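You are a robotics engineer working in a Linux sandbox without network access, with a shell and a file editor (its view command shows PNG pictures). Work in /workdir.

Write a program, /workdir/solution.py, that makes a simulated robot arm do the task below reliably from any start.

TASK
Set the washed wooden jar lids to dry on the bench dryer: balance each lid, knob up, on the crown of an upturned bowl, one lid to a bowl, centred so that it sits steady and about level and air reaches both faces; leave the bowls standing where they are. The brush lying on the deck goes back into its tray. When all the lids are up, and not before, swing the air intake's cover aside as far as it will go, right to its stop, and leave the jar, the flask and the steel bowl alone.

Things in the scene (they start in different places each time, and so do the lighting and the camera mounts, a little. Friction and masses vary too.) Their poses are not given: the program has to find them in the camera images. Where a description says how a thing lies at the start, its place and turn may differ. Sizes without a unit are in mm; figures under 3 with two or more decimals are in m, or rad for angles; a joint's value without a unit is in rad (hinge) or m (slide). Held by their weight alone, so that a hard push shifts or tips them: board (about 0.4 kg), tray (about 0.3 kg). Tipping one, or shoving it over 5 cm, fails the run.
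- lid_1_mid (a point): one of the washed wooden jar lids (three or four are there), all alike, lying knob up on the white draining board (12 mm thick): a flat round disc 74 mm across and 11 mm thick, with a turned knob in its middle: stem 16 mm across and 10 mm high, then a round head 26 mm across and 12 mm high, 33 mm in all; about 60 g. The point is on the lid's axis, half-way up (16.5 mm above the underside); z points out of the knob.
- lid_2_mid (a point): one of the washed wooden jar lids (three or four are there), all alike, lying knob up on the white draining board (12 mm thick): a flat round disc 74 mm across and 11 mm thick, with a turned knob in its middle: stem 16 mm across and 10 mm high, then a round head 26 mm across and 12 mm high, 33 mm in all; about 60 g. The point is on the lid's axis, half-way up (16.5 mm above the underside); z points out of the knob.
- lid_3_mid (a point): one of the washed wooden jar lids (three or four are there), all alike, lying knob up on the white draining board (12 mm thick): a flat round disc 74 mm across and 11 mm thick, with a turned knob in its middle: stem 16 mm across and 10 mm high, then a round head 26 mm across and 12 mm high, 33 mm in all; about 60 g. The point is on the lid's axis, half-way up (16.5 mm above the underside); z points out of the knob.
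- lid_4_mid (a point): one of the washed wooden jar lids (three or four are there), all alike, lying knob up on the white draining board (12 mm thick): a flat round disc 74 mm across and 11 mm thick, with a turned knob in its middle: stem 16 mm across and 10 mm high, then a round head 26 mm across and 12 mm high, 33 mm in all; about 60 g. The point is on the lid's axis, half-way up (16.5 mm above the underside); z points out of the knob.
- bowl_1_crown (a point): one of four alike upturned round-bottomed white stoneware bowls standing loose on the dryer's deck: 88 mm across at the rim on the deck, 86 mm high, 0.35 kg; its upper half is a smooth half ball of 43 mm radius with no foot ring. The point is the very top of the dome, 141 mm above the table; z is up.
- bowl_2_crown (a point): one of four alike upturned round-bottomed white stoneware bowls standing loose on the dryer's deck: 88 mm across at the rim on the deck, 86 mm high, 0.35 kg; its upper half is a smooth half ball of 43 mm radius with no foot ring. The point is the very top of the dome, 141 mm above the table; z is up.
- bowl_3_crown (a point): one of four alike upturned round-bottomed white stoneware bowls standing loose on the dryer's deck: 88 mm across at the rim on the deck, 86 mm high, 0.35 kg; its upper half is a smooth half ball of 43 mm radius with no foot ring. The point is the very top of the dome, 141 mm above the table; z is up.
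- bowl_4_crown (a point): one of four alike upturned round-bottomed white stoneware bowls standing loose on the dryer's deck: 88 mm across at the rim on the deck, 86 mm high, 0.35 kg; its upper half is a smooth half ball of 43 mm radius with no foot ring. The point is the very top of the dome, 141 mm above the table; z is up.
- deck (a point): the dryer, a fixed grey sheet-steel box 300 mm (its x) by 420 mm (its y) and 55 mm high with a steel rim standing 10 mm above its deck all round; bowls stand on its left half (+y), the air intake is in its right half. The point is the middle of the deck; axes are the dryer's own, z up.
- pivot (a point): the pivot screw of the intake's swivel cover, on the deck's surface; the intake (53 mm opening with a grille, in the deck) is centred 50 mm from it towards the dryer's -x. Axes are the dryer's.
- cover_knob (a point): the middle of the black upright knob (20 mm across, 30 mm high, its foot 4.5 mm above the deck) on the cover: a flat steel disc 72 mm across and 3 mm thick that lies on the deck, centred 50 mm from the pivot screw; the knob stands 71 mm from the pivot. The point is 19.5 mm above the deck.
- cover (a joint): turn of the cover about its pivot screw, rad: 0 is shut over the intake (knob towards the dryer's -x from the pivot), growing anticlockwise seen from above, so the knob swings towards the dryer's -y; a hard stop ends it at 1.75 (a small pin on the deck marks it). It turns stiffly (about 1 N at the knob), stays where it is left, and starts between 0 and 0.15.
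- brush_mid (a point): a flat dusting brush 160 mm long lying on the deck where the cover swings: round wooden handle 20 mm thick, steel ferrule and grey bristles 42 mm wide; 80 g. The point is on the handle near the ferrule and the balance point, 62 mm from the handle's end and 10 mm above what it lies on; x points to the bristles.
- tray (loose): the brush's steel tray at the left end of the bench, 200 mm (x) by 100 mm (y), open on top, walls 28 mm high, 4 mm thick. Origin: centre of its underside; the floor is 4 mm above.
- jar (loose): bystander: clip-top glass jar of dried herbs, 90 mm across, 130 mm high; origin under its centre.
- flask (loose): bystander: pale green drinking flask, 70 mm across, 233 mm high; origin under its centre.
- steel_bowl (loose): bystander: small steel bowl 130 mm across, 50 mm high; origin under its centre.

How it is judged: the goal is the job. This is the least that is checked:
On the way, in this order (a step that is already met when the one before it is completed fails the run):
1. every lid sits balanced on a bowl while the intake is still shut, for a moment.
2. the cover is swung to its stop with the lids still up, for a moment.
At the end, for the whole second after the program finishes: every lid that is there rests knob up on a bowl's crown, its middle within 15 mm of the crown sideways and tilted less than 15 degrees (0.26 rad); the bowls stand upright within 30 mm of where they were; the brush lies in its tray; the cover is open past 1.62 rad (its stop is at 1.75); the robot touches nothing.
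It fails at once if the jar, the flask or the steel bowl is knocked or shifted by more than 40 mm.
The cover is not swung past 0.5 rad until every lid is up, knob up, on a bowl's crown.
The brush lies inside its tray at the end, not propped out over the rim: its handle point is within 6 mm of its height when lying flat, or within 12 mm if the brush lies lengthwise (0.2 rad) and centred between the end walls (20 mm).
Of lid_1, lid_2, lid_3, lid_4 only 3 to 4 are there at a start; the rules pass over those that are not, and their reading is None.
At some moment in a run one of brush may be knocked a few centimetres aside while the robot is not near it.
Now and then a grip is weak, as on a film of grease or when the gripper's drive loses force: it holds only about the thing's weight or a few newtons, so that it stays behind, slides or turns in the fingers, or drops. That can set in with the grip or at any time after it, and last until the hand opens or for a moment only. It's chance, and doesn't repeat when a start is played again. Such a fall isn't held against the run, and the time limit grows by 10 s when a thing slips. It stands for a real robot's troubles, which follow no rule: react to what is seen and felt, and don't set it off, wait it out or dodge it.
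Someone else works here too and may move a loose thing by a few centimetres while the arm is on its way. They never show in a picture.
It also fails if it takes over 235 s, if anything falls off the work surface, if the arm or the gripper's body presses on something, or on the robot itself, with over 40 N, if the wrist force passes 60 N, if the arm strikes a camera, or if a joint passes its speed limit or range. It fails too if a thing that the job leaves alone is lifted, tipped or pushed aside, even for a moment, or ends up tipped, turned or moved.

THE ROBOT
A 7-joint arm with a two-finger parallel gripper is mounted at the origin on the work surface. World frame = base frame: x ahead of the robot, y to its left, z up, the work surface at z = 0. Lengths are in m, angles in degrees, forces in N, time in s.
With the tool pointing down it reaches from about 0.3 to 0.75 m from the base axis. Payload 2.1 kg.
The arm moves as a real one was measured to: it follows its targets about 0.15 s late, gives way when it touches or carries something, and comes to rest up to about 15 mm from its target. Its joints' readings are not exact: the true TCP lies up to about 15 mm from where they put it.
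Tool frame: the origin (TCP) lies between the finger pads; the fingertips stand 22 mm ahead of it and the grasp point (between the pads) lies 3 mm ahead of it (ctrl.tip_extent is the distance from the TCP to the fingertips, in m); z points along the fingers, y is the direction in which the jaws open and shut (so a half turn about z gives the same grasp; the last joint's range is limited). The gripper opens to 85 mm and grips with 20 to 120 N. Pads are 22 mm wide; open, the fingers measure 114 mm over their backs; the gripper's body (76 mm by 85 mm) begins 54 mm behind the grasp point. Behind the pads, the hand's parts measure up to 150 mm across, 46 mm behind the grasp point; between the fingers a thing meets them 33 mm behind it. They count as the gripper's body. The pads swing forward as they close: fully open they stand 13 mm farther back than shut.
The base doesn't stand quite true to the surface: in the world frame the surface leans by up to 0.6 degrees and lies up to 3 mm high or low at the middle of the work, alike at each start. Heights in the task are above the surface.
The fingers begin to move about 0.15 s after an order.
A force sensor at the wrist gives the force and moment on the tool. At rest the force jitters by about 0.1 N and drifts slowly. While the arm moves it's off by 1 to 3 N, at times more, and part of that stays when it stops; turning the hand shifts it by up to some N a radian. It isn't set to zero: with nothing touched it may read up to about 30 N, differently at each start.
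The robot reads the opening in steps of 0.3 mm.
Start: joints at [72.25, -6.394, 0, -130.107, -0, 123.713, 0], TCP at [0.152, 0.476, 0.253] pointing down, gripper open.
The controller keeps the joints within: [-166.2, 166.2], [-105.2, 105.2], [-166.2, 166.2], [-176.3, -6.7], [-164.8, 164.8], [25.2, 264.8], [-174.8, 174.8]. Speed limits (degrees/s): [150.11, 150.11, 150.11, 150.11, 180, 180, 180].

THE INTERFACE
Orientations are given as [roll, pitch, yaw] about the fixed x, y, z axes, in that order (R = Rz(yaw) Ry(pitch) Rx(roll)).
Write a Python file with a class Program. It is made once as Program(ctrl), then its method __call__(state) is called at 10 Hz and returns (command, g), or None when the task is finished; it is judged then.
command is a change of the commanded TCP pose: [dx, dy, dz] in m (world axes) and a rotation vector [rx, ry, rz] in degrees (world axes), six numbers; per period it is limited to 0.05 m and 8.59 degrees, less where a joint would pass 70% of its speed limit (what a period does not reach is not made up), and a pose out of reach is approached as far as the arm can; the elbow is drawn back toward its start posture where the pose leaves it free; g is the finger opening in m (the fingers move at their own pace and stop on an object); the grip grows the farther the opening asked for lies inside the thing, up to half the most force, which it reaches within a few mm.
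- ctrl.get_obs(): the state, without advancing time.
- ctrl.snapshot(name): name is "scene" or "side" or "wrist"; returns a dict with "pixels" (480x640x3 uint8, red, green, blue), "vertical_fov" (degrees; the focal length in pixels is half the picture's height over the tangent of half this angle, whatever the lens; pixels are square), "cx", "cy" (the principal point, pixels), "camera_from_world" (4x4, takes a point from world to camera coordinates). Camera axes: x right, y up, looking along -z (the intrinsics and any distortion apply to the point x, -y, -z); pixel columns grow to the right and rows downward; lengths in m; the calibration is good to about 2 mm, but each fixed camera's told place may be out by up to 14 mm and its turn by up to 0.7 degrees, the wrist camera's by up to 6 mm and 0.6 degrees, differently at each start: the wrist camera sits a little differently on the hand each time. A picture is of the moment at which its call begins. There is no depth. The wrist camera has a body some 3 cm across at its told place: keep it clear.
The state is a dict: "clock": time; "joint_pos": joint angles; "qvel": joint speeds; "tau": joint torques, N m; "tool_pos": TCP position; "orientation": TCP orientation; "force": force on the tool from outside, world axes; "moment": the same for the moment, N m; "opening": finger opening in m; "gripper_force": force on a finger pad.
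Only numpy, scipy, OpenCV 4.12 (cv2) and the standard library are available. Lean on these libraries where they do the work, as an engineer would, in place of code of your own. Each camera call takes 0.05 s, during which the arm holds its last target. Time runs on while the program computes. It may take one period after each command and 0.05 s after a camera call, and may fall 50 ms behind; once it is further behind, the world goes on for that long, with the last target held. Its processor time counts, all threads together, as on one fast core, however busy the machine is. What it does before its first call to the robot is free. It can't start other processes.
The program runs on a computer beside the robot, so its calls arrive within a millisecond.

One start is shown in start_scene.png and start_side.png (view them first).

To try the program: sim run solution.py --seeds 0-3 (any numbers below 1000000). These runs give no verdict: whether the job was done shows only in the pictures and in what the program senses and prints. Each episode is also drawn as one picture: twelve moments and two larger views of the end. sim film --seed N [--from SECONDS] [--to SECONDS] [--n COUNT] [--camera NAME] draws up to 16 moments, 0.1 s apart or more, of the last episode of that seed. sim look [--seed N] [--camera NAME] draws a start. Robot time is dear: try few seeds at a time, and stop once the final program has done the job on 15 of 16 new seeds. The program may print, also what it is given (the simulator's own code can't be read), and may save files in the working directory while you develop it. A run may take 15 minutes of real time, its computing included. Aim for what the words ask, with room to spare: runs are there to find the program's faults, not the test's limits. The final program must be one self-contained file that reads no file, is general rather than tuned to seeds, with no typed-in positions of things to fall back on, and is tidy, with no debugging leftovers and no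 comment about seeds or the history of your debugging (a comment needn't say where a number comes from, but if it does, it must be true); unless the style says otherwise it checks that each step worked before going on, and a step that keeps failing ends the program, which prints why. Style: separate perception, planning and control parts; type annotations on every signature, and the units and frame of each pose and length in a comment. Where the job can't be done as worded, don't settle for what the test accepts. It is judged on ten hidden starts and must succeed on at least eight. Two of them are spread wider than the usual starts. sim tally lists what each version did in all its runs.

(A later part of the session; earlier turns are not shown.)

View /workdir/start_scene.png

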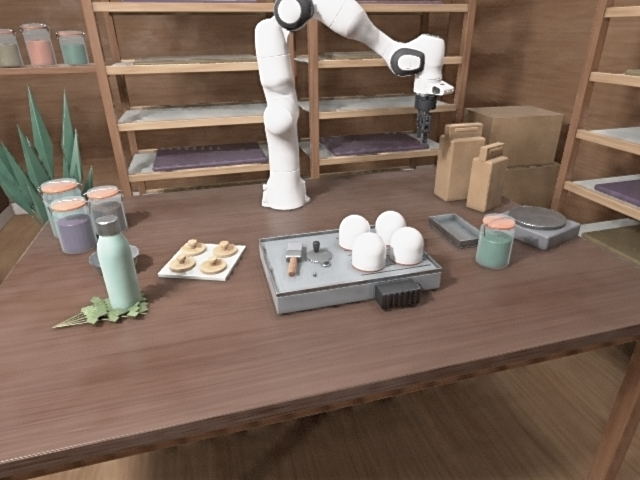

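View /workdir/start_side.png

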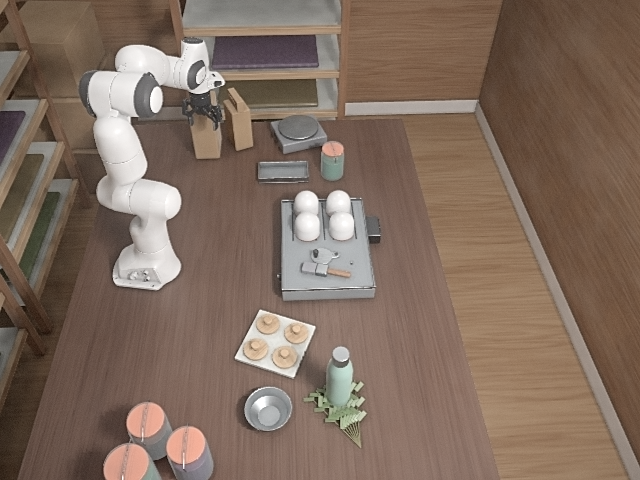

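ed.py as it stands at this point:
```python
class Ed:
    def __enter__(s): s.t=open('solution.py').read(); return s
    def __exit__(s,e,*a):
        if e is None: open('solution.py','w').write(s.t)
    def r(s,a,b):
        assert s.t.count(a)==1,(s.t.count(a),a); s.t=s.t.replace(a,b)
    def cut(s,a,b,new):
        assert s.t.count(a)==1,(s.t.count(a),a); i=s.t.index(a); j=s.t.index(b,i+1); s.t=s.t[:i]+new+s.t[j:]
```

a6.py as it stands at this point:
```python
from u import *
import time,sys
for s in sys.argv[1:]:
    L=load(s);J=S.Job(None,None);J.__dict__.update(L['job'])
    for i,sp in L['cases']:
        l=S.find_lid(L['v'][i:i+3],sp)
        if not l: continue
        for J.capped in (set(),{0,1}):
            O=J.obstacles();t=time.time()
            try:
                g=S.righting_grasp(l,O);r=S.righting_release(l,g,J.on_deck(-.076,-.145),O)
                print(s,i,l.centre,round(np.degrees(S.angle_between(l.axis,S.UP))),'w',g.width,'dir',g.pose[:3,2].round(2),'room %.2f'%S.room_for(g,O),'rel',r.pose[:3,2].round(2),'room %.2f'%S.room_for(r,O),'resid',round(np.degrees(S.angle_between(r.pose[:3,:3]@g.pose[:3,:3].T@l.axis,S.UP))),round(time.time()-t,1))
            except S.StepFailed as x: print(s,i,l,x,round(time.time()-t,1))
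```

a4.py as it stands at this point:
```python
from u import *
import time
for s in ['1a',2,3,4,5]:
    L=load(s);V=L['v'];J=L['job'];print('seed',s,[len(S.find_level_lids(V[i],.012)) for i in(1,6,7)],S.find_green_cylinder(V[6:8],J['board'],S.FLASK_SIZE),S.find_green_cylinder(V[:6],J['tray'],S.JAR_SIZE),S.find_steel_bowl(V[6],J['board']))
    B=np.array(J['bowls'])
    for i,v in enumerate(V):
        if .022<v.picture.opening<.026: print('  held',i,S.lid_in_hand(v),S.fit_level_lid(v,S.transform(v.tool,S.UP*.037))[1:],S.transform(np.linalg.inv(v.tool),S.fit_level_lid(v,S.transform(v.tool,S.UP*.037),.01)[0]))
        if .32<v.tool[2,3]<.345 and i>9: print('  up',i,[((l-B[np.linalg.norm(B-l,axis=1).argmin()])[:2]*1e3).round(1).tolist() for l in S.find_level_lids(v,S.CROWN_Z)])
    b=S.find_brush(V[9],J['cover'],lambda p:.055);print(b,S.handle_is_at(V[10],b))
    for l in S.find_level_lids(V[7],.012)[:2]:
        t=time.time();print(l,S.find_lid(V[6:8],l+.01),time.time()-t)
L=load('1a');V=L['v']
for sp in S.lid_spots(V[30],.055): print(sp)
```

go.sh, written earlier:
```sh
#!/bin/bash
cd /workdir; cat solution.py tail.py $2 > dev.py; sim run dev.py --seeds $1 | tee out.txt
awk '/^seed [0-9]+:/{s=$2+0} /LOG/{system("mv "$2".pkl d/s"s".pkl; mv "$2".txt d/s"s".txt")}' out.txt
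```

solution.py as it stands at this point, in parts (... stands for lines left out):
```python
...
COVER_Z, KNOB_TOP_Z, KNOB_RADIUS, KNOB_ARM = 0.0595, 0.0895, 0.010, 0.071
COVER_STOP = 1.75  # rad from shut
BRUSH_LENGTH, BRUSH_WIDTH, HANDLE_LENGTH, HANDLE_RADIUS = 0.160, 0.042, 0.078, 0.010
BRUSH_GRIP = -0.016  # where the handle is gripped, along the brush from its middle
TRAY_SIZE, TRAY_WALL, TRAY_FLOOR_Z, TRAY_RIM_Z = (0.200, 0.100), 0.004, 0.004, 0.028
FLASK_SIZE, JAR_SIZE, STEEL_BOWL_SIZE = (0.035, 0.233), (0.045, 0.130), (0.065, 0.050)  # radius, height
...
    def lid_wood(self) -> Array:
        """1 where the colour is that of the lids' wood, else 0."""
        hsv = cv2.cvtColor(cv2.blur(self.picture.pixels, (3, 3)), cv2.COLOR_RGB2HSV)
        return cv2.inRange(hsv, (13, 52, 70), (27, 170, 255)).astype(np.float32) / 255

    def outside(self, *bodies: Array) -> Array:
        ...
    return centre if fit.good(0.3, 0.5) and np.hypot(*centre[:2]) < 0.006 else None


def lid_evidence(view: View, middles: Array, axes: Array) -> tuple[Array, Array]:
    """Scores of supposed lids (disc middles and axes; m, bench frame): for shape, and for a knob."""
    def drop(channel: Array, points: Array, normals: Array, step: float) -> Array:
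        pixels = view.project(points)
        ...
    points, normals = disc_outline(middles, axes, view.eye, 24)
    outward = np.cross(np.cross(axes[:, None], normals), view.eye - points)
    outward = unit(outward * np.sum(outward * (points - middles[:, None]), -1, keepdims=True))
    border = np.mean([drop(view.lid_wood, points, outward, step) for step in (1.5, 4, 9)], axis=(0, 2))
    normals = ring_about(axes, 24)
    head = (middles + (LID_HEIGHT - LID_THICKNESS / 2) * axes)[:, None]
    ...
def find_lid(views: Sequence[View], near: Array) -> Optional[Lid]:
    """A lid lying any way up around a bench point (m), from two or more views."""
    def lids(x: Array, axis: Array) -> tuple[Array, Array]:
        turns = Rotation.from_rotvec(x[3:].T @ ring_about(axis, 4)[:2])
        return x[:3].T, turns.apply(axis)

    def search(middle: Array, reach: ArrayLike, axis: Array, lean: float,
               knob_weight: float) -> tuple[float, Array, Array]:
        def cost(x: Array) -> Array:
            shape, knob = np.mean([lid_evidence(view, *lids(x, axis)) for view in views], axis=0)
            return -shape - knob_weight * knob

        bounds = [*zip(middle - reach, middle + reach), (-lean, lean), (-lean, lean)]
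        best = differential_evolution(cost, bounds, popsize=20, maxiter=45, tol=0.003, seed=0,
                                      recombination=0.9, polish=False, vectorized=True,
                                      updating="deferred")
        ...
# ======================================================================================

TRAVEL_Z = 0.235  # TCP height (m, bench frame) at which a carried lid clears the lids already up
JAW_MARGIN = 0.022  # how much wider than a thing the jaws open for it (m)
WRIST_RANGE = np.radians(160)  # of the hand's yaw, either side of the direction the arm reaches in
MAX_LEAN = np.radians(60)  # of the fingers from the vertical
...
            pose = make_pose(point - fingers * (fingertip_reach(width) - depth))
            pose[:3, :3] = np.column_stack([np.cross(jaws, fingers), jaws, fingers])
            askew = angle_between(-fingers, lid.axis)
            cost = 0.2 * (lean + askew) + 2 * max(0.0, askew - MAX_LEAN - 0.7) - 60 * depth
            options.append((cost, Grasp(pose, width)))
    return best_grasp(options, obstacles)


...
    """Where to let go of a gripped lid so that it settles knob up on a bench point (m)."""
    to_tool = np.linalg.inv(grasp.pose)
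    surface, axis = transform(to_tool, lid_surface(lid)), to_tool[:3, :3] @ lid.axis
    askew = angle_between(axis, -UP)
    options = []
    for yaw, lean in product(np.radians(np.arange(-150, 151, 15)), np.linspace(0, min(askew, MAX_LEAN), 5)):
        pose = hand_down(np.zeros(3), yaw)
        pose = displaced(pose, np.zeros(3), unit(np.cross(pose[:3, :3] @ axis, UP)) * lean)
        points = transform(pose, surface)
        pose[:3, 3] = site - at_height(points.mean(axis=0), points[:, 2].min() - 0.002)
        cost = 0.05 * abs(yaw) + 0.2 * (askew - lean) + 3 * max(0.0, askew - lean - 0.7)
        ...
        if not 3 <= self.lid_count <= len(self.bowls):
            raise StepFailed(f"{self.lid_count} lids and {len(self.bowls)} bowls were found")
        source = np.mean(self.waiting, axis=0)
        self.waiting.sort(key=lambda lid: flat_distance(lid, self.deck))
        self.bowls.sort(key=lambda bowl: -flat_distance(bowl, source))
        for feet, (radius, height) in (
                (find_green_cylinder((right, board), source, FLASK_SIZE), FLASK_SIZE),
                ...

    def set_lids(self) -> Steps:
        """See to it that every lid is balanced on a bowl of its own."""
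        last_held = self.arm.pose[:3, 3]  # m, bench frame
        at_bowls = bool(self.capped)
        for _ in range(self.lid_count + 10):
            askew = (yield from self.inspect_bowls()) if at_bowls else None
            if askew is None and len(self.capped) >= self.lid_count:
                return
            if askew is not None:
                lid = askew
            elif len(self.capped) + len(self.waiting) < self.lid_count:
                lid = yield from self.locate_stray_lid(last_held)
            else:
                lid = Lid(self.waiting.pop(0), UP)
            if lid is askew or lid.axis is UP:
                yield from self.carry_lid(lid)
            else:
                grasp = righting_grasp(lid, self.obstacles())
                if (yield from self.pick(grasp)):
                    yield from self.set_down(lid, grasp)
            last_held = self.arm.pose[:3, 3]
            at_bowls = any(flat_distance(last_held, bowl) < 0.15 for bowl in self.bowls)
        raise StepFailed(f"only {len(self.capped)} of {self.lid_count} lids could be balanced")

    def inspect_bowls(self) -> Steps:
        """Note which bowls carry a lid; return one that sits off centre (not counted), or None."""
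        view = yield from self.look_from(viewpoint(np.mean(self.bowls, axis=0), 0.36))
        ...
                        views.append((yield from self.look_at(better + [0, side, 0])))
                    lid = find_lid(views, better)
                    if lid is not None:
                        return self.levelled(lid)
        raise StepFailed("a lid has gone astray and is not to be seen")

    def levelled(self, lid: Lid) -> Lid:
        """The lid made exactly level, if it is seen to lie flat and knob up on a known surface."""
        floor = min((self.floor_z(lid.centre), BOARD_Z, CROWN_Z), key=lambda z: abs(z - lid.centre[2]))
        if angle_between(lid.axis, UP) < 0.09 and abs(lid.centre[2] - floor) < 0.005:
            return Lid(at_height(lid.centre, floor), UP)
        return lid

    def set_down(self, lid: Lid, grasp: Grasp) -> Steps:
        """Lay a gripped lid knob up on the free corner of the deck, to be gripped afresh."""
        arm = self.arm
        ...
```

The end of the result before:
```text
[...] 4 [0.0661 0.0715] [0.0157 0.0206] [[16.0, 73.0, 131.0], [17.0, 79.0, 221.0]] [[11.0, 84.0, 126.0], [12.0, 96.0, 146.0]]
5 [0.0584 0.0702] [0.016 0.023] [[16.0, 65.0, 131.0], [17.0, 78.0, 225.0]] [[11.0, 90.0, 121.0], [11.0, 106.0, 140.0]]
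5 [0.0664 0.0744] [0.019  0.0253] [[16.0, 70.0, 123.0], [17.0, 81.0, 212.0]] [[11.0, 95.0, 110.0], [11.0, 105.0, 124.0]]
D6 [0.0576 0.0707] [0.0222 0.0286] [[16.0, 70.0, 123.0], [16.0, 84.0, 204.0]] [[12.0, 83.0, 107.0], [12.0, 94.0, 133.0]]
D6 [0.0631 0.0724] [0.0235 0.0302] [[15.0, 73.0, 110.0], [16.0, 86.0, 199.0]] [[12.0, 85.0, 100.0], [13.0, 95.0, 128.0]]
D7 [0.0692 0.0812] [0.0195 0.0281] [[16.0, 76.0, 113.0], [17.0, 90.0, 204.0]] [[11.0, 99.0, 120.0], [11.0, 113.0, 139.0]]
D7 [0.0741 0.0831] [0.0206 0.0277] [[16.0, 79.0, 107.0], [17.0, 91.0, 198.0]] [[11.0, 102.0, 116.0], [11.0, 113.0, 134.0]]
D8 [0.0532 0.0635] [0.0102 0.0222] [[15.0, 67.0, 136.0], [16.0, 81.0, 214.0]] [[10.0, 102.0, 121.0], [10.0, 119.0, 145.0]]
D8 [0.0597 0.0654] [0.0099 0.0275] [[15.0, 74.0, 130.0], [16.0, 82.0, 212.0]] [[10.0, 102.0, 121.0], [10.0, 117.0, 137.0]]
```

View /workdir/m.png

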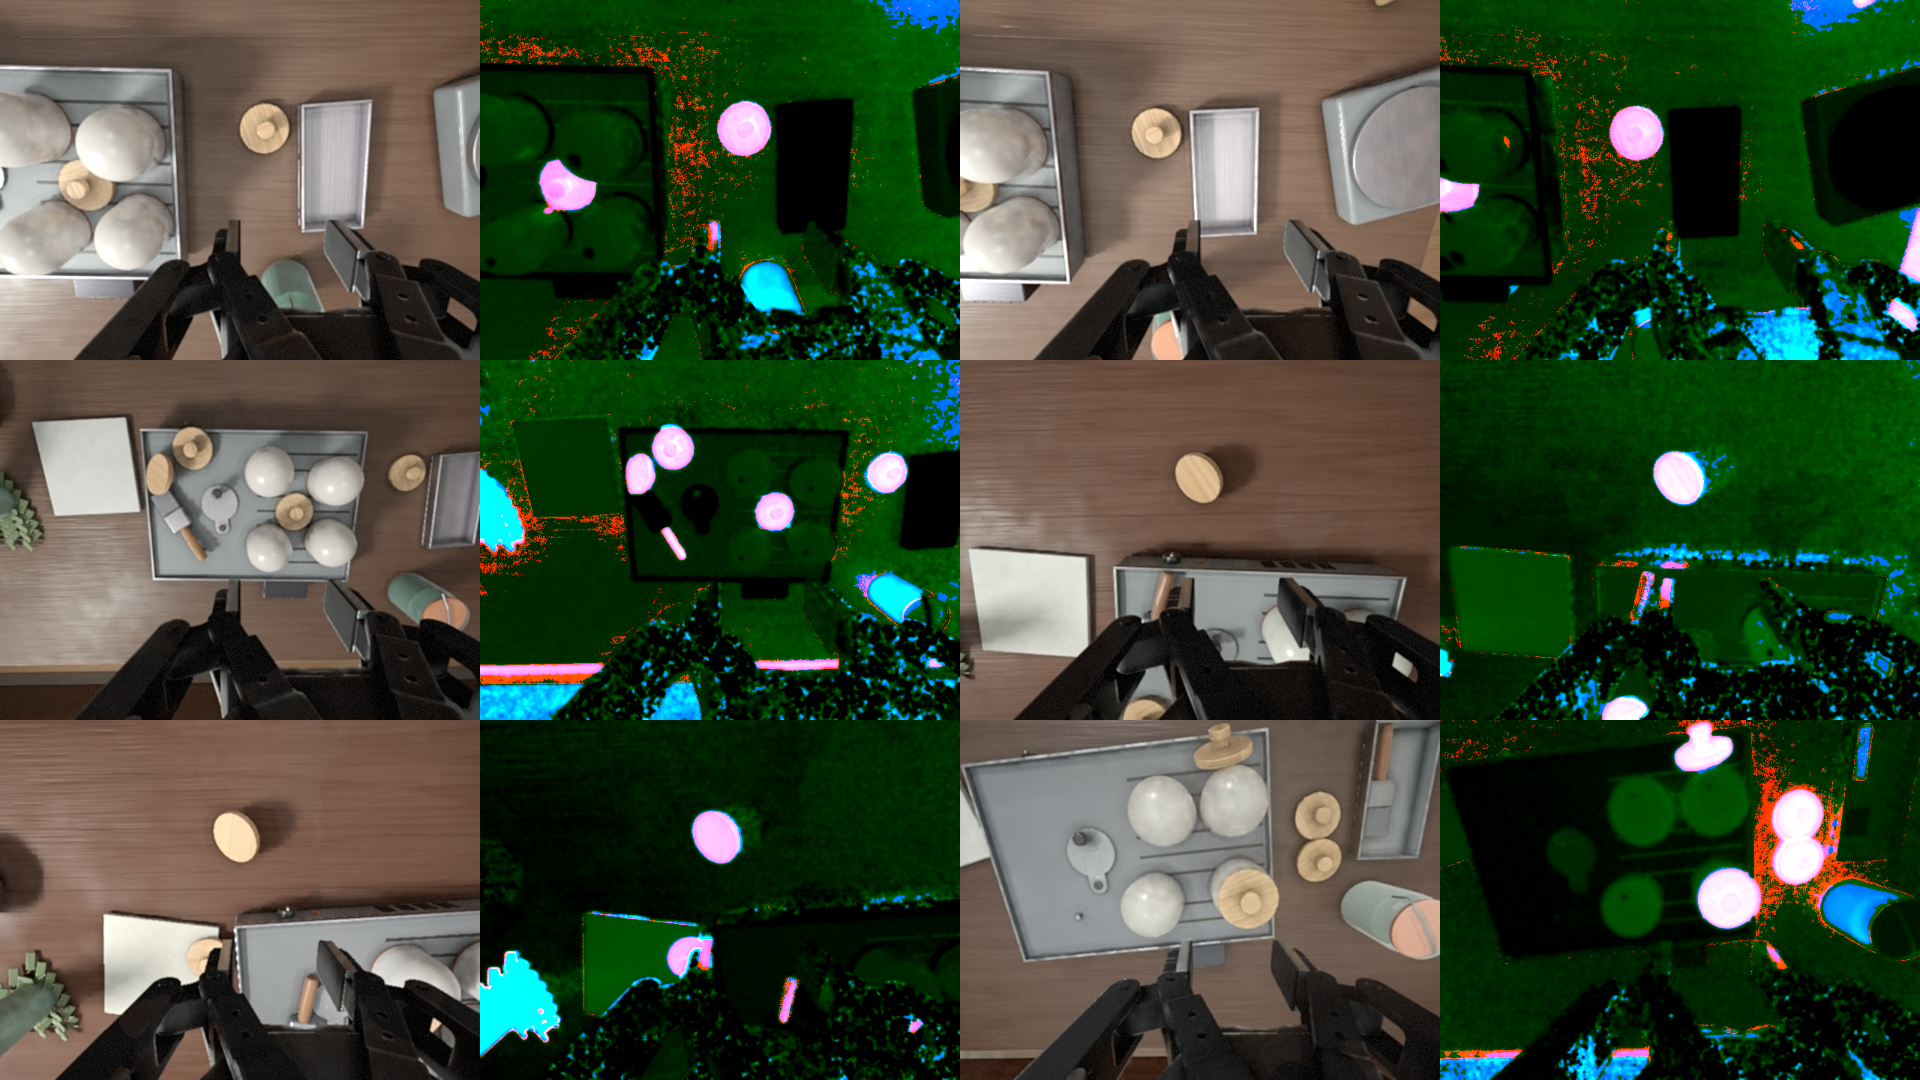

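```bash
cd /workdir; python3 - <<'E'
from ed import Ed
with Ed() as e:
    e.r("return cv2.inRange(hsv, (13, 52, 70), (27, 170, 255)).astype(np.float32) / 255","return np.float32((cv2.inRange(hsv, (12, 45, 60), (27, 170, 255)) > 0) & (self.yellowness > 0.041))")
    e.r('''def lid_evidence(view: View, middles: Array, axes: Array) -> tuple[Array, Array]:
    """Scores of supposed lids (disc middles and axes; m, bench frame): for shape, and for a knob."""''','''def lid_evidence(view: View, middles: Array, axes: Array, bleed: Array) -> tuple[Array, Array]:
    """Scores of supposed lids (disc middles and axes; m, bench frame): for shape, and for a knob.

    bleed is how far (m) each lid's colour is supposed to spread beyond its true silhouette.
    """''')
    e.r("    border = np.mean(","    points = points + bleed[:, None, None] * outward\n    border = np.mean(")
    e.r("x[3:].T @ ring_about","x[3:5].T @ ring_about")
    e.r("*lids(x, axis)) for view","*lids(x, axis), x[5]) for view")
    e.r("(-lean, lean), (-lean, lean)]","(-lean, lean), (-lean, lean), (-0.0015, 0.003)]")
    e.r("popsize=20, maxiter=45","popsize=15, maxiter=50")
    e.r("askew - MAX_LEAN - 0.7) - 60 * depth\n","askew - MAX_LEAN - 0.7) - 60 * depth\n            cost += 0.15 * (width != 2 * LID_HEAD_RADIUS)\n")
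    e.r("    askew = angle_between(axis, -UP)\n","""    jaw = grasp.opening / 2 + 0.013
    fingertips = [(x, y, fingertip_reach(grasp.width)) for x in (-0.011, 0.011) for y in (-jaw, jaw)]
    askew = angle_between(axis, -UP)
""")
    e.r("points = transform(pose, surface)","points = transform(pose, np.vstack([surface, fingertips]))")
    e.r("BRUSH_GRIP = -0.016","BRUSH_GRIP = -0.019")
    e.r("JAW_MARGIN = 0.022","JAW_MARGIN = 0.025")
    e.cut("            if askew is not None:\n","            last_held = self","""            if askew is not None:
                yield from self.carry_lid(askew)
            elif len(self.capped) + len(self.waiting) < self.lid_count:
                yield from self.recover_lid(last_held)
            else:
                yield from self.take_from_board()
""")
    e.r("    def inspect_bowls(",'''    def take_from_board(self) -> Steps:
        """Look afresh at the lids that wait on the board, and carry the one nearest the dryer."""
        view = yield from self.look_at(np.mean(self.waiting, axis=0))
        self.waiting = sorted(find_level_lids(view, BOARD_Z), key=lambda lid: flat_distance(lid, self.deck))
        self.lid_count = max(self.lid_count, len(self.capped) + len(self.waiting))
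        if self.waiting:
            yield from self.carry_lid(Lid(self.waiting.pop(0), UP))

    def recover_lid(self, near: Array) -> Steps:
        """Find a lid gone astray near a bench point (m); carry it if it lies flat, else right it."""
        lid = yield from self.locate_stray_lid(near)
        floor = min((self.floor_z(lid.centre), BOARD_Z, CROWN_Z), key=lambda z: abs(z - lid.centre[2]))
        if angle_between(lid.axis, UP) < 0.11 and abs(lid.centre[2] - floor) < 0.005:
            yield from self.carry_lid(Lid(at_height(lid.centre, floor), UP))
            return
        grasp = righting_grasp(lid, self.obstacles())
        if (yield from self.pick(grasp)):
            yield from self.set_down(lid, grasp)

    def inspect_bowls(''')
    e.cut("    def levelled(","    def set_down(","")
    e.r("return self.levelled(lid)","return lid")
    e.r("        self.waiting.sort(key=lambda lid: flat_distance(lid, self.deck))\n","")
E
python3 a6.py D6 D7 D8 | uniq -w 8 | cut -c1-170;  python3 a4.py | grep Lid
cat > t_force.py <<'E'
# development only: let go of the first two lids in mid-air, tilted or over the dryer's edge
_cl=Job.carry_lid; _n=[0]
def _carry(s,lid):
    _n[0]+=1
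    if _n[0] not in(1,3): return (yield from _cl(s,lid))
    g=knob_up_grasp(lid,s.obstacles())
    if (yield from s.pick(g)):
        p=at_height(s.on_deck(-.15,-.1),.235) if _n[0]==1 else at_height(s.bowls[3],.235)+[0,-.03,0]
        yield from s.arm.travel(hand_down(p)); yield from s.arm.set_jaws(.05)
Job.carry_lid=_carry
E
./go.sh 7,8 t_force.py; for s in 7 8; do tail -n +38 d/s$s.txt | grep -v "find_bowls\|fit_level\|grip ->" | sed 's/  */ /g' | cut -c1-220; done
```

```text
D6 15 [ 0.4369 -0.0912  0.059 ] 10 w 0.026 dir [-0.16  0.06 -0.99] room 1.00 rel [ 0. -0. -1.] room 1.00 resid 0 0.1
D6 18 [0.5603 0.1039 0.0519] 1 w 0.026 dir [-0.01  0.   -1.  ] room 0.16 rel [ 0. -0. -1.] room 1.00 resid 0 0.6
D6 21 [ 0.4891  0.354  -0.003 ] 2 w 0.026 dir [-0.03  0.02 -1.  ] room 1.00 rel [ 0. -0. -1.] room 1.00 resid 0 0.1
D6 24 [ 0.4812 -0.1584  0.0879] 137 w 0.074 dir [-0.32 -0.52 -0.79] room 0.86 rel [ 0.75  0.43 -0.5 ] room 0.50 resid 40 0.1
D7 14 [ 0.6701 -0.1217  0.0587] 9 w 0.026 dir [ 0.15  0.01 -0.99] room 1.00 rel [ 0. -0. -1.] room 1.00 resid 0 0.1
D7 17 Lid(centre=array([0.5839, 0.1357, 0.0865]), axis=array([-0.6145, -0.2215, -0.7572])) the hand has no room to work at [0.582 0.136 0.086] m 0.2
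D7 20 [ 0.2846 -0.0281  0.0339] 137 w 0.011 dir [-0.1  -0.84 -0.54] room 0.45 rel [-0.    0.87 -0.5 ] room 0.80 resid 30 0.1
D8 14 [ 0.4803 -0.2065  0.0117] 3 w 0.026 dir [ 0.01  0.06 -1.  ] room 1.00 rel [ 0.  0. -1.] room 1.00 resid 0 0.1
D8 17 Lid(centre=array([0.5412, 0.1424, 0.0862]), axis=array([-0.3108, -0.5553, -0.7714])) the hand has no room to work at [0.535 0.107 0.107] m 0.3
D8 20 [ 0.2873 -0.1602  0.0325] 137 w 0.074 dir [-0.09 -0.39 -0.92] room 1.00 rel [-0.84  0.22 -0.5 ] room 0.88 resid 60 0.1
[ 0.4464 -0.3649  0.012 ] Lid(centre=array([ 0.446 , -0.3651,  0.0142]), axis=array([0.0064, 0.0464, 0.9989])) 0.68048095703125
[ 0.5364 -0.3441  0.012 ] Lid(centre=array([ 0.5385, -0.3447,  0.0043]), axis=array([-0.0526,  0.0071,  0.9986])) 0.7219841480255127
[ 0.404  -0.4413  0.012 ] Lid(centre=array([ 0.4044, -0.4411,  0.0122]), axis=array([ 0.0035, -0.062 ,  0.9981])) 0.8794987201690674
[ 0.3225 -0.3872  0.012 ] Lid(centre=array([ 0.3227, -0.3872,  0.0127]), axis=array([ 0.0079, -0.0651,  0.9978])) 0.7611308097839355
[ 0.4508 -0.2924  0.012 ] Lid(centre=array([ 0.4514, -0.293 ,  0.0087]), axis=array([-0.0079, -0.0477,  0.9988])) 0.7512302398681641
[ 0.4349 -0.3844  0.012 ] Lid(centre=array([ 0.4356, -0.3853,  0.0093]), axis=array([-0.0032, -0.0612,  0.9981])) 0.8278224468231201
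[ 0.4454 -0.4118  0.012 ] Lid(centre=array([ 0.4457, -0.4118,  0.0106]), axis=array([-0.0051, -0.0666,  0.9978])) 0.8068752288818359
[ 0.3515 -0.3975  0.012 ] Lid(centre=array([ 0.3508, -0.3976,  0.0093]), axis=array([ 0.0175, -0.0787,  0.9967])) 0.8526039123535156
[ 0.3403 -0.3594  0.012 ] Lid(centre=array([ 0.3402, -0.36  ,  0.0057]), axis=array([-0.0777, -0.0404,  0.9962])) 0.9573581218719482
[ 0.4293 -0.3861  0.012 ] Lid(centre=array([ 0.4297, -0.3871,  0.0081]), axis=array([-0.0523, -0.0397,  0.9978])) 0.7532119750976562
seed 7: ran (162.36 s, 4.91 s of it while the program computed)
  peaks (forces smoothed over 0.04 s; joint_speed as a share of its limit): {'wrist_N': 11.55, 'joint_speed': 0.49}; upsets: ['brush knocked at 11.4 s']
  printed:
    Done: 3 lids are up, the brush is in its tray, the cover is at its stop.
    LOG d/r8728137601 cover 1.749
seed 8: ran (184.76 s, 5.26 s of it while the program computed)
  peaks (forces smoothed over 0.04 s; joint_speed as a share of its limit): {'wrist_N': 12.68, 'joint_speed': 0.54}; upsets: ['tray was moved 16 mm at 27.5 s', 'brush knocked at 33.3 s']
  printed:
    Done: 3 lids are up, the brush is in its tray, the cover is at its stop.
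    LOG d/r8772653435 cover 1.746
seed 7 drawn, picture: /workdir/pics/film_15_7.png
seed 8 drawn, picture: /workdir/pics/film_15_8.png
2 run
32.7 #12 carry_brush -> None | at [0.4013 0.4617 0.0463] err [ 6.9 7.9 -7.7 24.6 -20.6 0.5] open 0.0451
35.0 #13 find_steel_box [ 0.4137 0.4532 -0.0493] 0.11s
35.0 #13 find_brush Brush(placement=([0.4124, 0.4593, 0.0604]), z=(0.014427110239897142)) 0.05s
35.0 #13 locate_brush -> None | at [0.4421 0.4835 0.2779] err [-0.5 -0.2 -2.1 -6.3 0.5 0.4] open 0.0451
35.0 #13 stow_brush -> None | at [0.4421 0.4835 0.2779] err [-0.5 -0.2 -2.1 -6.3 0.5 0.4] open 0.0451
38.8 #14 find_level_lids [([ 0.4361, -0.357 , 0.012 ]), ([ 0.5264, -0.3728, 0.012 ]), ([ 0.4392, -0.2665, 0.012 ])] 0.02s
43.0 #15 approach -> 0.0 | at [ 0.4382 -0.2661 0.0496] err [-0.9 0.4 0.6 0.3 -1. 7.3] open 0.0508
43.5 #15 pick -> True | at [ 0.4392 -0.2668 0.049 ] err [ 0. -0.3 0. -0.9 -2.4 12.1] open 0.0237
46.5 #15 take_from_board -> None | at [ 0.413 -0.0437 0.2332] err [ 5.7 -4.7 -1.8 -15.7 1.8 18.2] open 0.0498
51.7 #19 find_lid Lid(centre=([ 0.4503, -0.0571, 0.0518]), axis=([ 0.011 , -0.0532, 0.9985])) 1.12s
51.7 #19 locate_stray_lid -> Lid(centre=([ 0.4503, -0.0571, 0.0518]), axis=([ 0.011 , -0.0532, 0.9985])) | at [0.5019 0.0324 0.2794] err [ 6.6 -2.9 -0.6 -7.6 1.7 30.9] open 0.0498
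56.9 #20 approach -> 0.0 | at [ 0.4505 -0.0578 0.0928] err [ 0.2 -0.7 0.8 -2.1 1.4 1.6] open 0.0508
57.4 #20 pick -> True | at [ 0.4504 -0.0578 0.0922] err [ 0.1 -0.7 0.2 -2.6 -1.7 1.6] open 0.0234
60.4 #21 lid_in_hand [ 0.0007 -0.0017 0.037 ] 0.01s
64.1 #21 approach -> -0.00021301128989356655 | at [0.6215 0.2036 0.1775] err [ 1. 0.2 -0.3 0.5 -2.6 -1. ] open 0.0251
65.2 #21 let_go -> None | at [0.6291 0.2063 0.1975] err [ 8.7 2.9 -8.3 6.4 -19.8 0.5] open 0.0508
65.2 #21 carry_lid -> None | at [0.6291 0.2063 0.1975] err [ 8.7 2.9 -8.3 6.4 -19.8 0.5] open 0.0508
65.2 #21 recover_lid -> None | at [0.6291 0.2063 0.1975] err [ 8.7 2.9 -8.3 6.4 -19.8 0.5] open 0.0508
67.0 #22 find_level_lids [([0.621 , 0.2062, 0.141 ])] 0.02s
67.0 #22 inspect_bowls -> None | at [0.6141 0.1739 0.3391] err [-2. -0.1 1.1 -4.9 4.5 -1.1] open 0.0508
69.7 #23 find_level_lids [([ 0.5265, -0.3733, 0.012 ]), ([ 0.4364, -0.3572, 0.012 ])] 0.02s
73.8 #24 approach -> 0.0 | at [ 0.5276 -0.3739 0.0494] err [ 1.2 -0.6 0.4 -1.3 -2.4 -0.6] open 0.0508
74.3 #24 pick -> True | at [ 0.5279 -0.3744 0.0489] err [ 1.4 -1.1 -0.1 -2.4 -1.6 -1.2] open 0.0237
77.8 #24 take_from_board -> None | at [0.638 0.0479 0.2339] err [ 0.3 -0.1 -1.1 9.9 -0.4 -0.2] open 0.0498
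79.3 #25 find_level_lids [([0.6208, 0.2062, 0.141 ])] 0.02s
79.3 #25 inspect_bowls -> None | at [0.6184 0.1713 0.3373] err [ 2.1 -2.9 -0.7 -3.5 -0.6 -0.9] open 0.0498
85.0 #29 find_lid Lid(centre=([ 0.6449, -0.1349, 0.0584]), axis=([0.0055, 0.1128, 0.9936])) 1.32s
85.0 #29 locate_stray_lid -> Lid(centre=([ 0.6449, -0.1349, 0.0584]), axis=([0.0055, 0.1128, 0.9936])) | at [ 0.6943 -0.0396 0.2791] err [ 3.9 1.2 -0.9 19.6 11.5 20.9] open 0.0498
85.0 #29 righting_grasp Grasp(pose=([[-0.9192, -0.3939, -0.0055, 0.6451], [-0.3908, 0.9135, -0.1128, -0.1305], [ 0.0495, -0.1015, -0.9936, 0.0975], [ 0. , 0. , 0. , 1. ]]), width=0.026) 0.07s
92.9 #30 approach -> 0.0 | at [ 0.6449 -0.1304 0.0981] err [-0.3 0.1 0.6 0.6 0.3 3.7] open 0.0508
93.4 #30 pick -> True | at [ 0.6456 -0.1302 0.0974] err [ 0.5 0.3 -0.1 0.8 -1.1 6.5] open 0.0237
93.4 #30 righting_release Grasp(pose=([[ 1. , 0. , 0. , 0.4785], [ 0. , -1. , -0. , -0.0883], [ 0. , 0. , -1. , 0.0963], [ 0. , 0. , 0. , 1. ]]), width=0.026) 0.01s
101.8 #30 approach -> -0.006000000000000005 | at [ 0.4792 -0.0879 0.0921] err [ 0.6 0.4 1.8 2.4 -1.1 -2.1] open 0.0237
102.9 #30 let_go -> None | at [ 0.4863 -0.0891 0.1085] err [ 7.7 -0.8 -9.8 -3.5 -32. -2.9] open 0.0508
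102.9 #30 set_down -> None | at [ 0.4863 -0.0891 0.1085] err [ 7.7 -0.8 -9.8 -3.5 -32. -2.9] open 0.0508
102.9 #30 recover_lid -> None | at [ 0.4863 -0.0891 0.1085] err [ 7.7 -0.8 -9.8 -3.5 -32. -2.9] open 0.0508
109.0 #34 find_lid Lid(centre=([ 0.4809, -0.0857, 0.0528]), axis=([ 0.0055, -0.049 , 0.9988])) 1.00s
109.0 #34 locate_stray_lid -> Lid(centre=([ 0.4809, -0.0857, 0.0528]), axis=([ 0.0055, -0.049 , 0.9988])) | at [0.5334 0.0029 0.2791] err [ 6.9 -2.7 -0.9 -5.8 3.6 30.2] open 0.0508
114.1 #35 approach -> 0.0 | at [ 0.482 -0.0859 0.0924] err [ 1. -0.2 0.4 0.8 2. -0.4] open 0.0508
114.6 #35 pick -> True | at [ 0.4817 -0.0858 0.0916] err [ 0.8 -0.1 -0.4 0.6 -1.1 -0.3] open 0.0234
117.6 #36 lid_in_hand [-0.0003 -0.0018 0.0371] 0.01s
121.0 #36 approach -> -0.001451003424140368 | at [0.5234 0.2116 0.1766] err [ 0.6 0.2 -0. 0.1 0.1 1. ] open 0.0234
122.1 #36 let_go -> None | at [0.5292 0.214 0.1972] err [ 6.4 2.6 -7.4 12. -31.9 -1.6] open 0.0508
122.1 #36 carry_lid -> None | at [0.5292 0.214 0.1972] err [ 6.4 2.6 -7.4 12. -31.9 -1.6] open 0.0508
122.1 #36 recover_lid -> None | at [0.5292 0.214 0.1972] err [ 6.4 2.6 -7.4 12. -31.9 -1.6] open 0.0508
124.0 #37 find_level_lids [([0.6209, 0.2061, 0.141 ]), ([0.5233, 0.2137, 0.141 ])] 0.02s
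124.0 #37 inspect_bowls -> None | at [0.6151 0.1738 0.3366] err [-1. -0.4 -1.4 -4.6 6.4 -1.6] open 0.0508
126.7 #38 find_level_lids [([ 0.4359, -0.357 , 0.012 ])] 0.01s
130.8 #39 approach -> 0.0 | at [ 0.4358 -0.3571 0.0498] err [-0.1 -0. 0.8 1.6 -1. 7.6] open 0.0508
131.3 #39 pick -> True | at [ 0.4369 -0.3583 0.0486] err [ 1. -1.2 -0.4 -0. -0.9 12.9] open 0.0237
135.0 #40 lid_in_hand [ 0.0008 -0.0012 0.037 ] 0.00s
138.7 #40 approach -> -0.0029487329944093144 | at [0.507 0.1118 0.175 ] err [ 0.1 0.6 -0. 4.6 0.3 3.9] open 0.0237
139.8 #40 let_go -> None | at [0.5143 0.1133 0.1946] err [ 7.4 2.1 -8.5 8.5 -32.3 4.7] open 0.0508
139.8 #40 carry_lid -> None | at [0.5143 0.1133 0.1946] err [ 7.4 2.1 -8.5 8.5 -32.3 4.7] open 0.0508
139.8 #40 take_from_board -> None | at [0.5143 0.1133 0.1946] err [ 7.4 2.1 -8.5 8.5 -32.3 4.7] open 0.0508
141.8 #41 find_level_lids [([0.6209, 0.2062, 0.141 ]), ([0.5231, 0.2139, 0.141 ]), ([0.5073, 0.1133, 0.141 ])] 0.02s
141.8 #41 inspect_bowls -> None | at [0.6154 0.1741 0.3369] err [-0.7 -0.3 -1.1 1.4 5.2 -0. ] open 0.0508
141.8 #41 set_lids -> None | at [0.6154 0.1741 0.3369] err [-0.7 -0.3 -1.1 1.4 5.2 -0. ] open 0.0508
143.9 #42 find_cover [ 0.594 -0.0097 3.1019] 0.01s
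147.8 #43 approach -> 0.0 | at [ 0.5231 -0.0068 0.095 ] err [ 0.1 0.1 0.5 -0. 0.5 -3.3] open 0.0451
148.3 #43 pick -> True | at [ 0.5225 -0.0062 0.0943] err [-0.5 0.7 -0.2 0.7 1.8 -2.8] open 0.0176
153.3 #43 let_go -> None | at [ 0.612 -0.0807 0.1136] err [ 8.2 -0.7 -8.9 -2.4 -15.5 -5.6] open 0.0451
153.3 #43 swing_cover -> True | at [ 0.612 -0.0807 0.1136] err [ 8.2 -0.7 -8.9 -2.4 -15.5 -5.6] open 0.0451
156.4 #44 find_cover [ 0.5942 -0.0099 4.8313] 0.01s
156.4 #44 open_cover -> None | at [0.5583 0.0016 0.2795] err [ 1. -0.3 -0.5 2.7 7.2 16.9] open 0.0451
158.8 #45 find_steel_box [ 0.4136 0.4533 -0.0473] 0.10s
158.8 #45 find_brush Brush(placement=([0.4126, 0.4594, 0.0584]), z=(0.015248908872547777)) 0.04s
158.8 #45 locate_brush -> None | at [0.4508 0.4749 0.2804] err [ -4.2 -0.4 0.4 15.4 -1.8 -13. ] open 0.0451
158.8 #45 stow_brush -> None | at [0.4508 0.4749 0.2804] err [ -4.2 -0.4 0.4 15.4 -1.8 -13. ] open 0.0451
161.0 #46 find_level_lids [([0.6208, 0.2059, 0.141 ]), ([0.5233, 0.2139, 0.141 ]), ([0.5072, 0.1133, 0.141 ])] 0.02s
161.0 #46 inspect_bowls -> None | at [0.6165 0.173 0.3366] err [ 0.5 -1.4 -1.4 -24.6 -6.8 -24.6] open 0.0451
161.0 #46 set_lids -> None | at [0.6165 0.173 0.3366] err [ 0.5 -1.4 -1.4 -24.6 -6.8 -24.6] open 0.0451
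161.0 #46 run -> None | at [0.6165 0.173 0.3366] err [ 0.5 -1.4 -1.4 -24.6 -6.8 -24.6] open 0.0451
32.3 #12 carry_brush -> None | at [0.4293 0.435 0.0489] err [ 7.4 7.6 -7.6 23.6 -21.9 0.5] open 0.0451
34.6 #13 find_steel_box [ 0.4411 0.4274 -0.0539] 0.13s
34.6 #13 find_brush Brush(placement=([0.4573, 0.4505, 6.0524]), z=(0.014729020573378597)) 0.08s
34.6 #13 locate_brush -> None | at [0.47 0.4564 0.2788] err [-0.7 -0.5 -1.2 -4.7 0.3 0.2] open 0.0451
34.6 #13 stow_brush -> None | at [0.47 0.4564 0.2788] err [-0.7 -0.5 -1.2 -4.7 0.3 0.2] open 0.0451
38.1 #14 find_level_lids [([ 0.5476, -0.3486, 0.012 ]), ([ 0.4646, -0.2443, 0.012 ]), ([ 0.5663, -0.2552, 0.012 ])] 0.02s
42.5 #15 approach -> 0.0 | at [ 0.4646 -0.2432 0.0498] err [-0. 1.1 0.8 4.9 -3.6 -4. ] open 0.0508
43.0 #15 pick -> True | at [ 0.4662 -0.2441 0.0488] err [ 1.7 0.2 -0.2 5. -4.7 -1.6] open 0.0234
45.9 #15 take_from_board -> None | at [ 0.4063 -0.0558 0.2335] err [ 5.1 -3.8 -1.5 -17.9 3.1 -11.8] open 0.0498
51.2 #19 find_lid Lid(centre=([ 0.4305, -0.077 , 0.0589]), axis=([ 0.1767, -0.0306, 0.9838])) 1.24s
51.2 #19 locate_stray_lid -> Lid(centre=([ 0.4305, -0.077 , 0.0589]), axis=([ 0.1767, -0.0306, 0.9838])) | at [0.485 0.01 0.2791] err [ 7.2 -3.3 -0.9 -13.2 2.9 34.6] open 0.0498
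51.2 #19 righting_grasp Grasp(pose=([[-0.9042, -0.3888, -0.1767, 0.4374], [-0.3999, 0.916 , 0.0306, -0.0782], [ 0.15 , 0.0983, -0.9838, 0.0976], [ 0. , 0. , 0. , 1. ]]), width=0.026) 0.07s
59.0 #20 approach -> 0.0 | at [ 0.4375 -0.0785 0.0988] err [ 0.1 -0.4 1.2 -2.1 0.4 0.8] open 0.0508
59.5 #20 pick -> True | at [ 0.4381 -0.0787 0.0976] err [ 0.7 -0.5 -0. -2.6 -0.8 1. ] open 0.0234
59.5 #20 righting_release Grasp(pose=([[ 1. , 0. , 0. , 0.4774], [ 0. , -1. , -0. , -0.0933], [ 0. , 0. , -1. , 0.0963], [ 0. , 0. , 0. , 1. ]]), width=0.026) 0.01s
67.9 #20 approach -> -0.0059999999999999915 | at [ 0.4778 -0.093 0.0926] err [ 0.5 0.3 2.3 0.9 -1.6 0.6] open 0.0247
69.0 #20 let_go -> None | at [ 0.4853 -0.094 0.1088] err [ 7.9 -0.7 -9.5 -2.9 -32.9 0.4] open 0.0508
69.0 #20 set_down -> None | at [ 0.4853 -0.094 0.1088] err [ 7.9 -0.7 -9.5 -2.9 -32.9 0.4] open 0.0508
69.0 #20 recover_lid -> None | at [ 0.4853 -0.094 0.1088] err [ 7.9 -0.7 -9.5 -2.9 -32.9 0.4] open 0.0508
75.1 #24 find_lid Lid(centre=([ 0.4764, -0.0924, 0.0539]), axis=([ 0.0206, -0.0481, 0.9986])) 1.20s
75.1 #24 locate_stray_lid -> Lid(centre=([ 0.4764, -0.0924, 0.0539]), axis=([ 0.0206, -0.0481, 0.9986])) | at [ 0.5297 -0.0044 0.2791] err [ 6.4 -2.8 -0.9 -5.3 5.9 30.9] open 0.0508
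80.4 #25 approach -> 0.0 | at [ 0.4768 -0.0925 0.0922] err [ 0.4 -0. 0.2 0.7 1.2 -0.2] open 0.0508
80.9 #25 pick -> True | at [ 0.4768 -0.0924 0.0919] err [ 0.4 0. -0.1 0.4 -1.8 -0.1] open 0.0234
83.9 #26 lid_in_hand [ 0.0015 -0.0002 0.037 ] 0.01s
88.2 #26 approach -> -0.006831922849238253 | at [0.5867 0.2106 0.1712] err [ 1.4 0.2 -0. -0.4 0.3 -0.2] open 0.0258
89.3 #26 let_go -> None | at [0.5942 0.2136 0.1915] err [ 8.9 3.2 -7.7 10.6 -29.8 0.3] open 0.0508
89.3 #26 carry_lid -> None | at [0.5942 0.2136 0.1915] err [ 8.9 3.2 -7.7 10.6 -29.8 0.3] open 0.0508
89.3 #26 recover_lid -> None | at [0.5942 0.2136 0.1915] err [ 8.9 3.2 -7.7 10.6 -29.8 0.3] open 0.0508
91.1 #27 find_level_lids [([0.5853, 0.212 , 0.141 ])] 0.02s
91.1 #27 inspect_bowls -> None | at [0.5827 0.169 0.339 ] err [-1.6 -0.2 1. -4. 1.4 -1.2] open 0.0508
93.4 #28 find_level_lids [([ 0.548 , -0.3482, 0.012 ]), ([ 0.5665, -0.2552, 0.012 ])] 0.02s
97.5 #29 approach -> 0.0 | at [ 0.5668 -0.2554 0.0497] err [ 0.3 -0.2 0.7 -0.1 0.4 0. ] open 0.0508
98.0 #29 pick -> True | at [ 0.5675 -0.2556 0.0491] err [ 1. -0.4 0.1 -0.6 -1.2 -0.1] open 0.0234
101.2 #29 take_from_board -> None | at [0.488 0.0547 0.2337] err [ 2.4 -3. -1.3 -13.1 26.3 3.9] open 0.0498
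102.8 #30 find_level_lids [([0.5851, 0.212 , 0.141 ])] 0.02s
102.8 #30 inspect_bowls -> None | at [0.5853 0.169 0.3365] err [ 1. -0.3 -1.5 8.8 -13.8 -1.1] open 0.0498
109.0 #34 find_lid Lid(centre=([ 0.4743, -0.3185, 0.0094]), axis=([ 0.0203, -0.0371, 0.9991])) 1.19s
109.0 #34 locate_stray_lid -> Lid(centre=([ 0.4743, -0.3185, 0.0094]), axis=([ 0.0203, -0.0371, 0.9991])) | at [ 0.515 -0.2214 0.2788] err [ 0.6 0.5 -1.2 38.1 16.3 17.6] open 0.0498
114.5 #35 approach -> 0.0 | at [ 0.4745 -0.3183 0.0496] err [ 0.2 0.2 0.6 2.2 -1.2 2.4] open 0.0508
115.0 #35 pick -> True | at [ 0.4755 -0.3188 0.049 ] err [ 1.2 -0.3 0. 2. -3.1 2.3] open 0.0234
118.9 #36 lid_in_hand [-0.0019 -0.0008 0.037 ] 0.01s
122.5 #36 approach -> -0.002043636776231511 | at [0.4813 0.2088 0.1756] err [-0. 0.6 -0.4 4.5 0.2 2.9] open 0.0254
123.6 #36 let_go -> None | at [0.4885 0.2116 0.1959] err [ 7.2 3.4 -8. 13.5 -30.1 3.5] open 0.0508
123.6 #36 carry_lid -> None | at [0.4885 0.2116 0.1959] err [ 7.2 3.4 -8. 13.5 -30.1 3.5] open 0.0508
123.6 #36 recover_lid -> None | at [0.4885 0.2116 0.1959] err [ 7.2 3.4 -8. 13.5 -30.1 3.5] open 0.0508
125.6 #37 find_level_lids [([0.5853, 0.212 , 0.141 ]), ([0.4746, 0.2101, 0.141 ])] 0.02s
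125.6 #37 inspect_bowls -> None | at [0.583 0.169 0.337] err [ -1.1 -0.1 -1. -5.8 0.7 -11. ] open 0.0508
128.1 #38 find_level_lids [([ 0.5498, -0.3489, 0.012 ])] 0.01s
132.2 #39 approach -> 0.0 | at [ 0.549 -0.3485 0.0498] err [-0.7 0.5 0.8 0.8 -1.3 9.3] open 0.0508
132.7 #39 pick -> True | at [ 0.5503 -0.3492 0.0493] err [ 0.5 -0.3 0.3 0.3 -3. 11.6] open 0.0234
136.2 #40 lid_in_hand [ 0.0021 -0.0007 0.037 ] 0.01s
139.7 #40 approach -> -0.0025423356300955657 | at [0.6083 0.0807 0.1755] err [0.8 0.1 0. 0.3 0.3 0.7] open 0.0234
140.8 #40 let_go -> None | at [0.616 0.0818 0.1963] err [ 8.5 1.2 -7.1 3.8 -32.1 -1.9] open 0.0508
140.8 #40 carry_lid -> None | at [0.616 0.0818 0.1963] err [ 8.5 1.2 -7.1 3.8 -32.1 -1.9] open 0.0508
140.8 #40 take_from_board -> None | at [0.616 0.0818 0.1963] err [ 8.5 1.2 -7.1 3.8 -32.1 -1.9] open 0.0508
142.7 #41 find_level_lids [([0.4746, 0.2101, 0.141 ]), ([0.5852, 0.2119, 0.141 ]), ([0.6088, 0.0806, 0.141 ])] 0.02s
142.7 #41 inspect_bowls -> None | at [0.5823 0.1693 0.3393] err [-1.9 -0. 1.3 6.3 1. 15.4] open 0.0508
142.7 #41 set_lids -> None | at [0.5823 0.1693 0.3393] err [-1.9 -0. 1.3 6.3 1. 15.4] open 0.0508
144.8 #42 find_cover [ 0.5848 -0.0024 3.2901] 0.01s
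148.7 #43 approach -> 0.0 | at [ 0.516 -0.013 0.0951] err [ 1.4 -0. 0.6 0.4 2. 1.1] open 0.0451
149.2 #43 pick -> True | at [ 0.5139 -0.0128 0.0939] err [-0.7 0.1 -0.6 1.1 5.4 0.9] open 0.0176
153.3 #43 let_go -> None | at [ 0.597 -0.0732 0.114 ] err [ 6.7 0. -8.5 3.7 -6.6 0.9] open 0.0451
153.3 #43 swing_cover -> False | at [ 0.597 -0.0732 0.114 ] err [ 6.7 0. -8.5 3.7 -6.6 0.9] open 0.0451
156.6 #44 find_cover [ 0.5846 -0.0028 4.7753] 0.01s
160.7 #45 approach -> 0.0 | at [ 0.5898 -0.0736 0.0953] err [ 0.7 0.1 0.8 0.8 0.9 -2.5] open 0.0451
161.2 #45 pick -> True | at [ 0.5908 -0.0726 0.0945] err [ 1.7 1.1 0. 3.2 -2. -3.5] open 0.0176
164.3 #45 let_go -> None | at [ 0.613 -0.0711 0.1131] err [ 10.9 0.5 -9.4 6.9 -30.8 -0.8] open 0.0451
164.3 #45 swing_cover -> True | at [ 0.613 -0.0711 0.1131] err [ 10.9 0.5 -9.4 6.9 -30.8 -0.8] open 0.0451
166.5 #46 find_cover [ 0.5846 -0.0026 4.9381] 0.01s
166.5 #46 open_cover -> None | at [0.5533 0.0072 0.28 ] err [ 0.9 1.7 0. 1.5 17.5 -36.4] open 0.0451
168.7 #47 find_steel_box [ 0.4411 0.4273 -0.0538] 0.10s
168.7 #47 find_brush Brush(placement=([0.4564, 0.4509, 6.0538]), z=(0.015317534152927192)) 0.06s
168.7 #47 locate_brush -> None | at [0.4812 0.4453 0.2805] err [-1.2 -4.1 0.5 -4. -8.4 17.3] open 0.0451
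168.7 #47 stow_brush -> None | at [0.4812 0.4453 0.2805] err [-1.2 -4.1 0.5 -4. -8.4 17.3] open 0.0451
170.8 #48 find_level_lids [([0.6087, 0.0808, 0.141 ]), ([0.4746, 0.2103, 0.141 ]), ([0.5852, 0.2121, 0.141 ])] 0.02s
170.8 #48 inspect_bowls -> Lid(centre=([0.4746, 0.2103, 0.141 ]), axis=([-0.1115, 0.0312, 0.9933])) | at [0.5887 0.1699 0.3372] err [ 4.5 0.6 -0.8 -23.6 -0.4 -26. ] open 0.0451
174.7 #49 approach -> 0.0 | at [0.4705 0.2114 0.1785] err [ 0. -0.1 0.7 -0. -0.1 0.3] open 0.0508
175.2 #49 pick -> True | at [0.471 0.2117 0.1776] err [ 0.5 0.3 -0.1 0.8 -1.5 0.2] open 0.0234
177.0 #50 lid_in_hand [0.0005 0.0004 0.037 ] 0.01s
180.2 #50 approach -> 0.00010768117474332928 | at [0.4788 0.2102 0.1781] err [-0.3 0.7 0. 4.4 0.7 0.3] open 0.0234
181.3 #50 let_go -> None | at [0.4859 0.2136 0.1977] err [ 6.9 4.1 -8.4 17. -28.8 1. ] open 0.0508
181.3 #50 carry_lid -> None | at [0.4859 0.2136 0.1977] err [ 6.9 4.1 -8.4 17. -28.8 1. ] open 0.0508
183.3 #51 find_level_lids [([0.6088, 0.0806, 0.141 ]), ([0.4786, 0.2109, 0.141 ]), ([0.5854, 0.212 , 0.141 ])] 0.02s
183.3 #51 inspect_bowls -> None | at [0.5833 0.1681 0.337 ] err [ -0.8 -1.2 -1. -14.1 0.9 -3. ] open 0.0508
183.3 #51 set_lids -> None | at [0.5833 0.1681 0.337 ] err [ -0.8 -1.2 -1. -14.1 0.9 -3. ] open 0.0508
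183.3 #51 run -> None | at [0.5833 0.1681 0.337 ] err [ -0.8 -1.2 -1. -14.1 0.9 -3. ] open 0.0508
```

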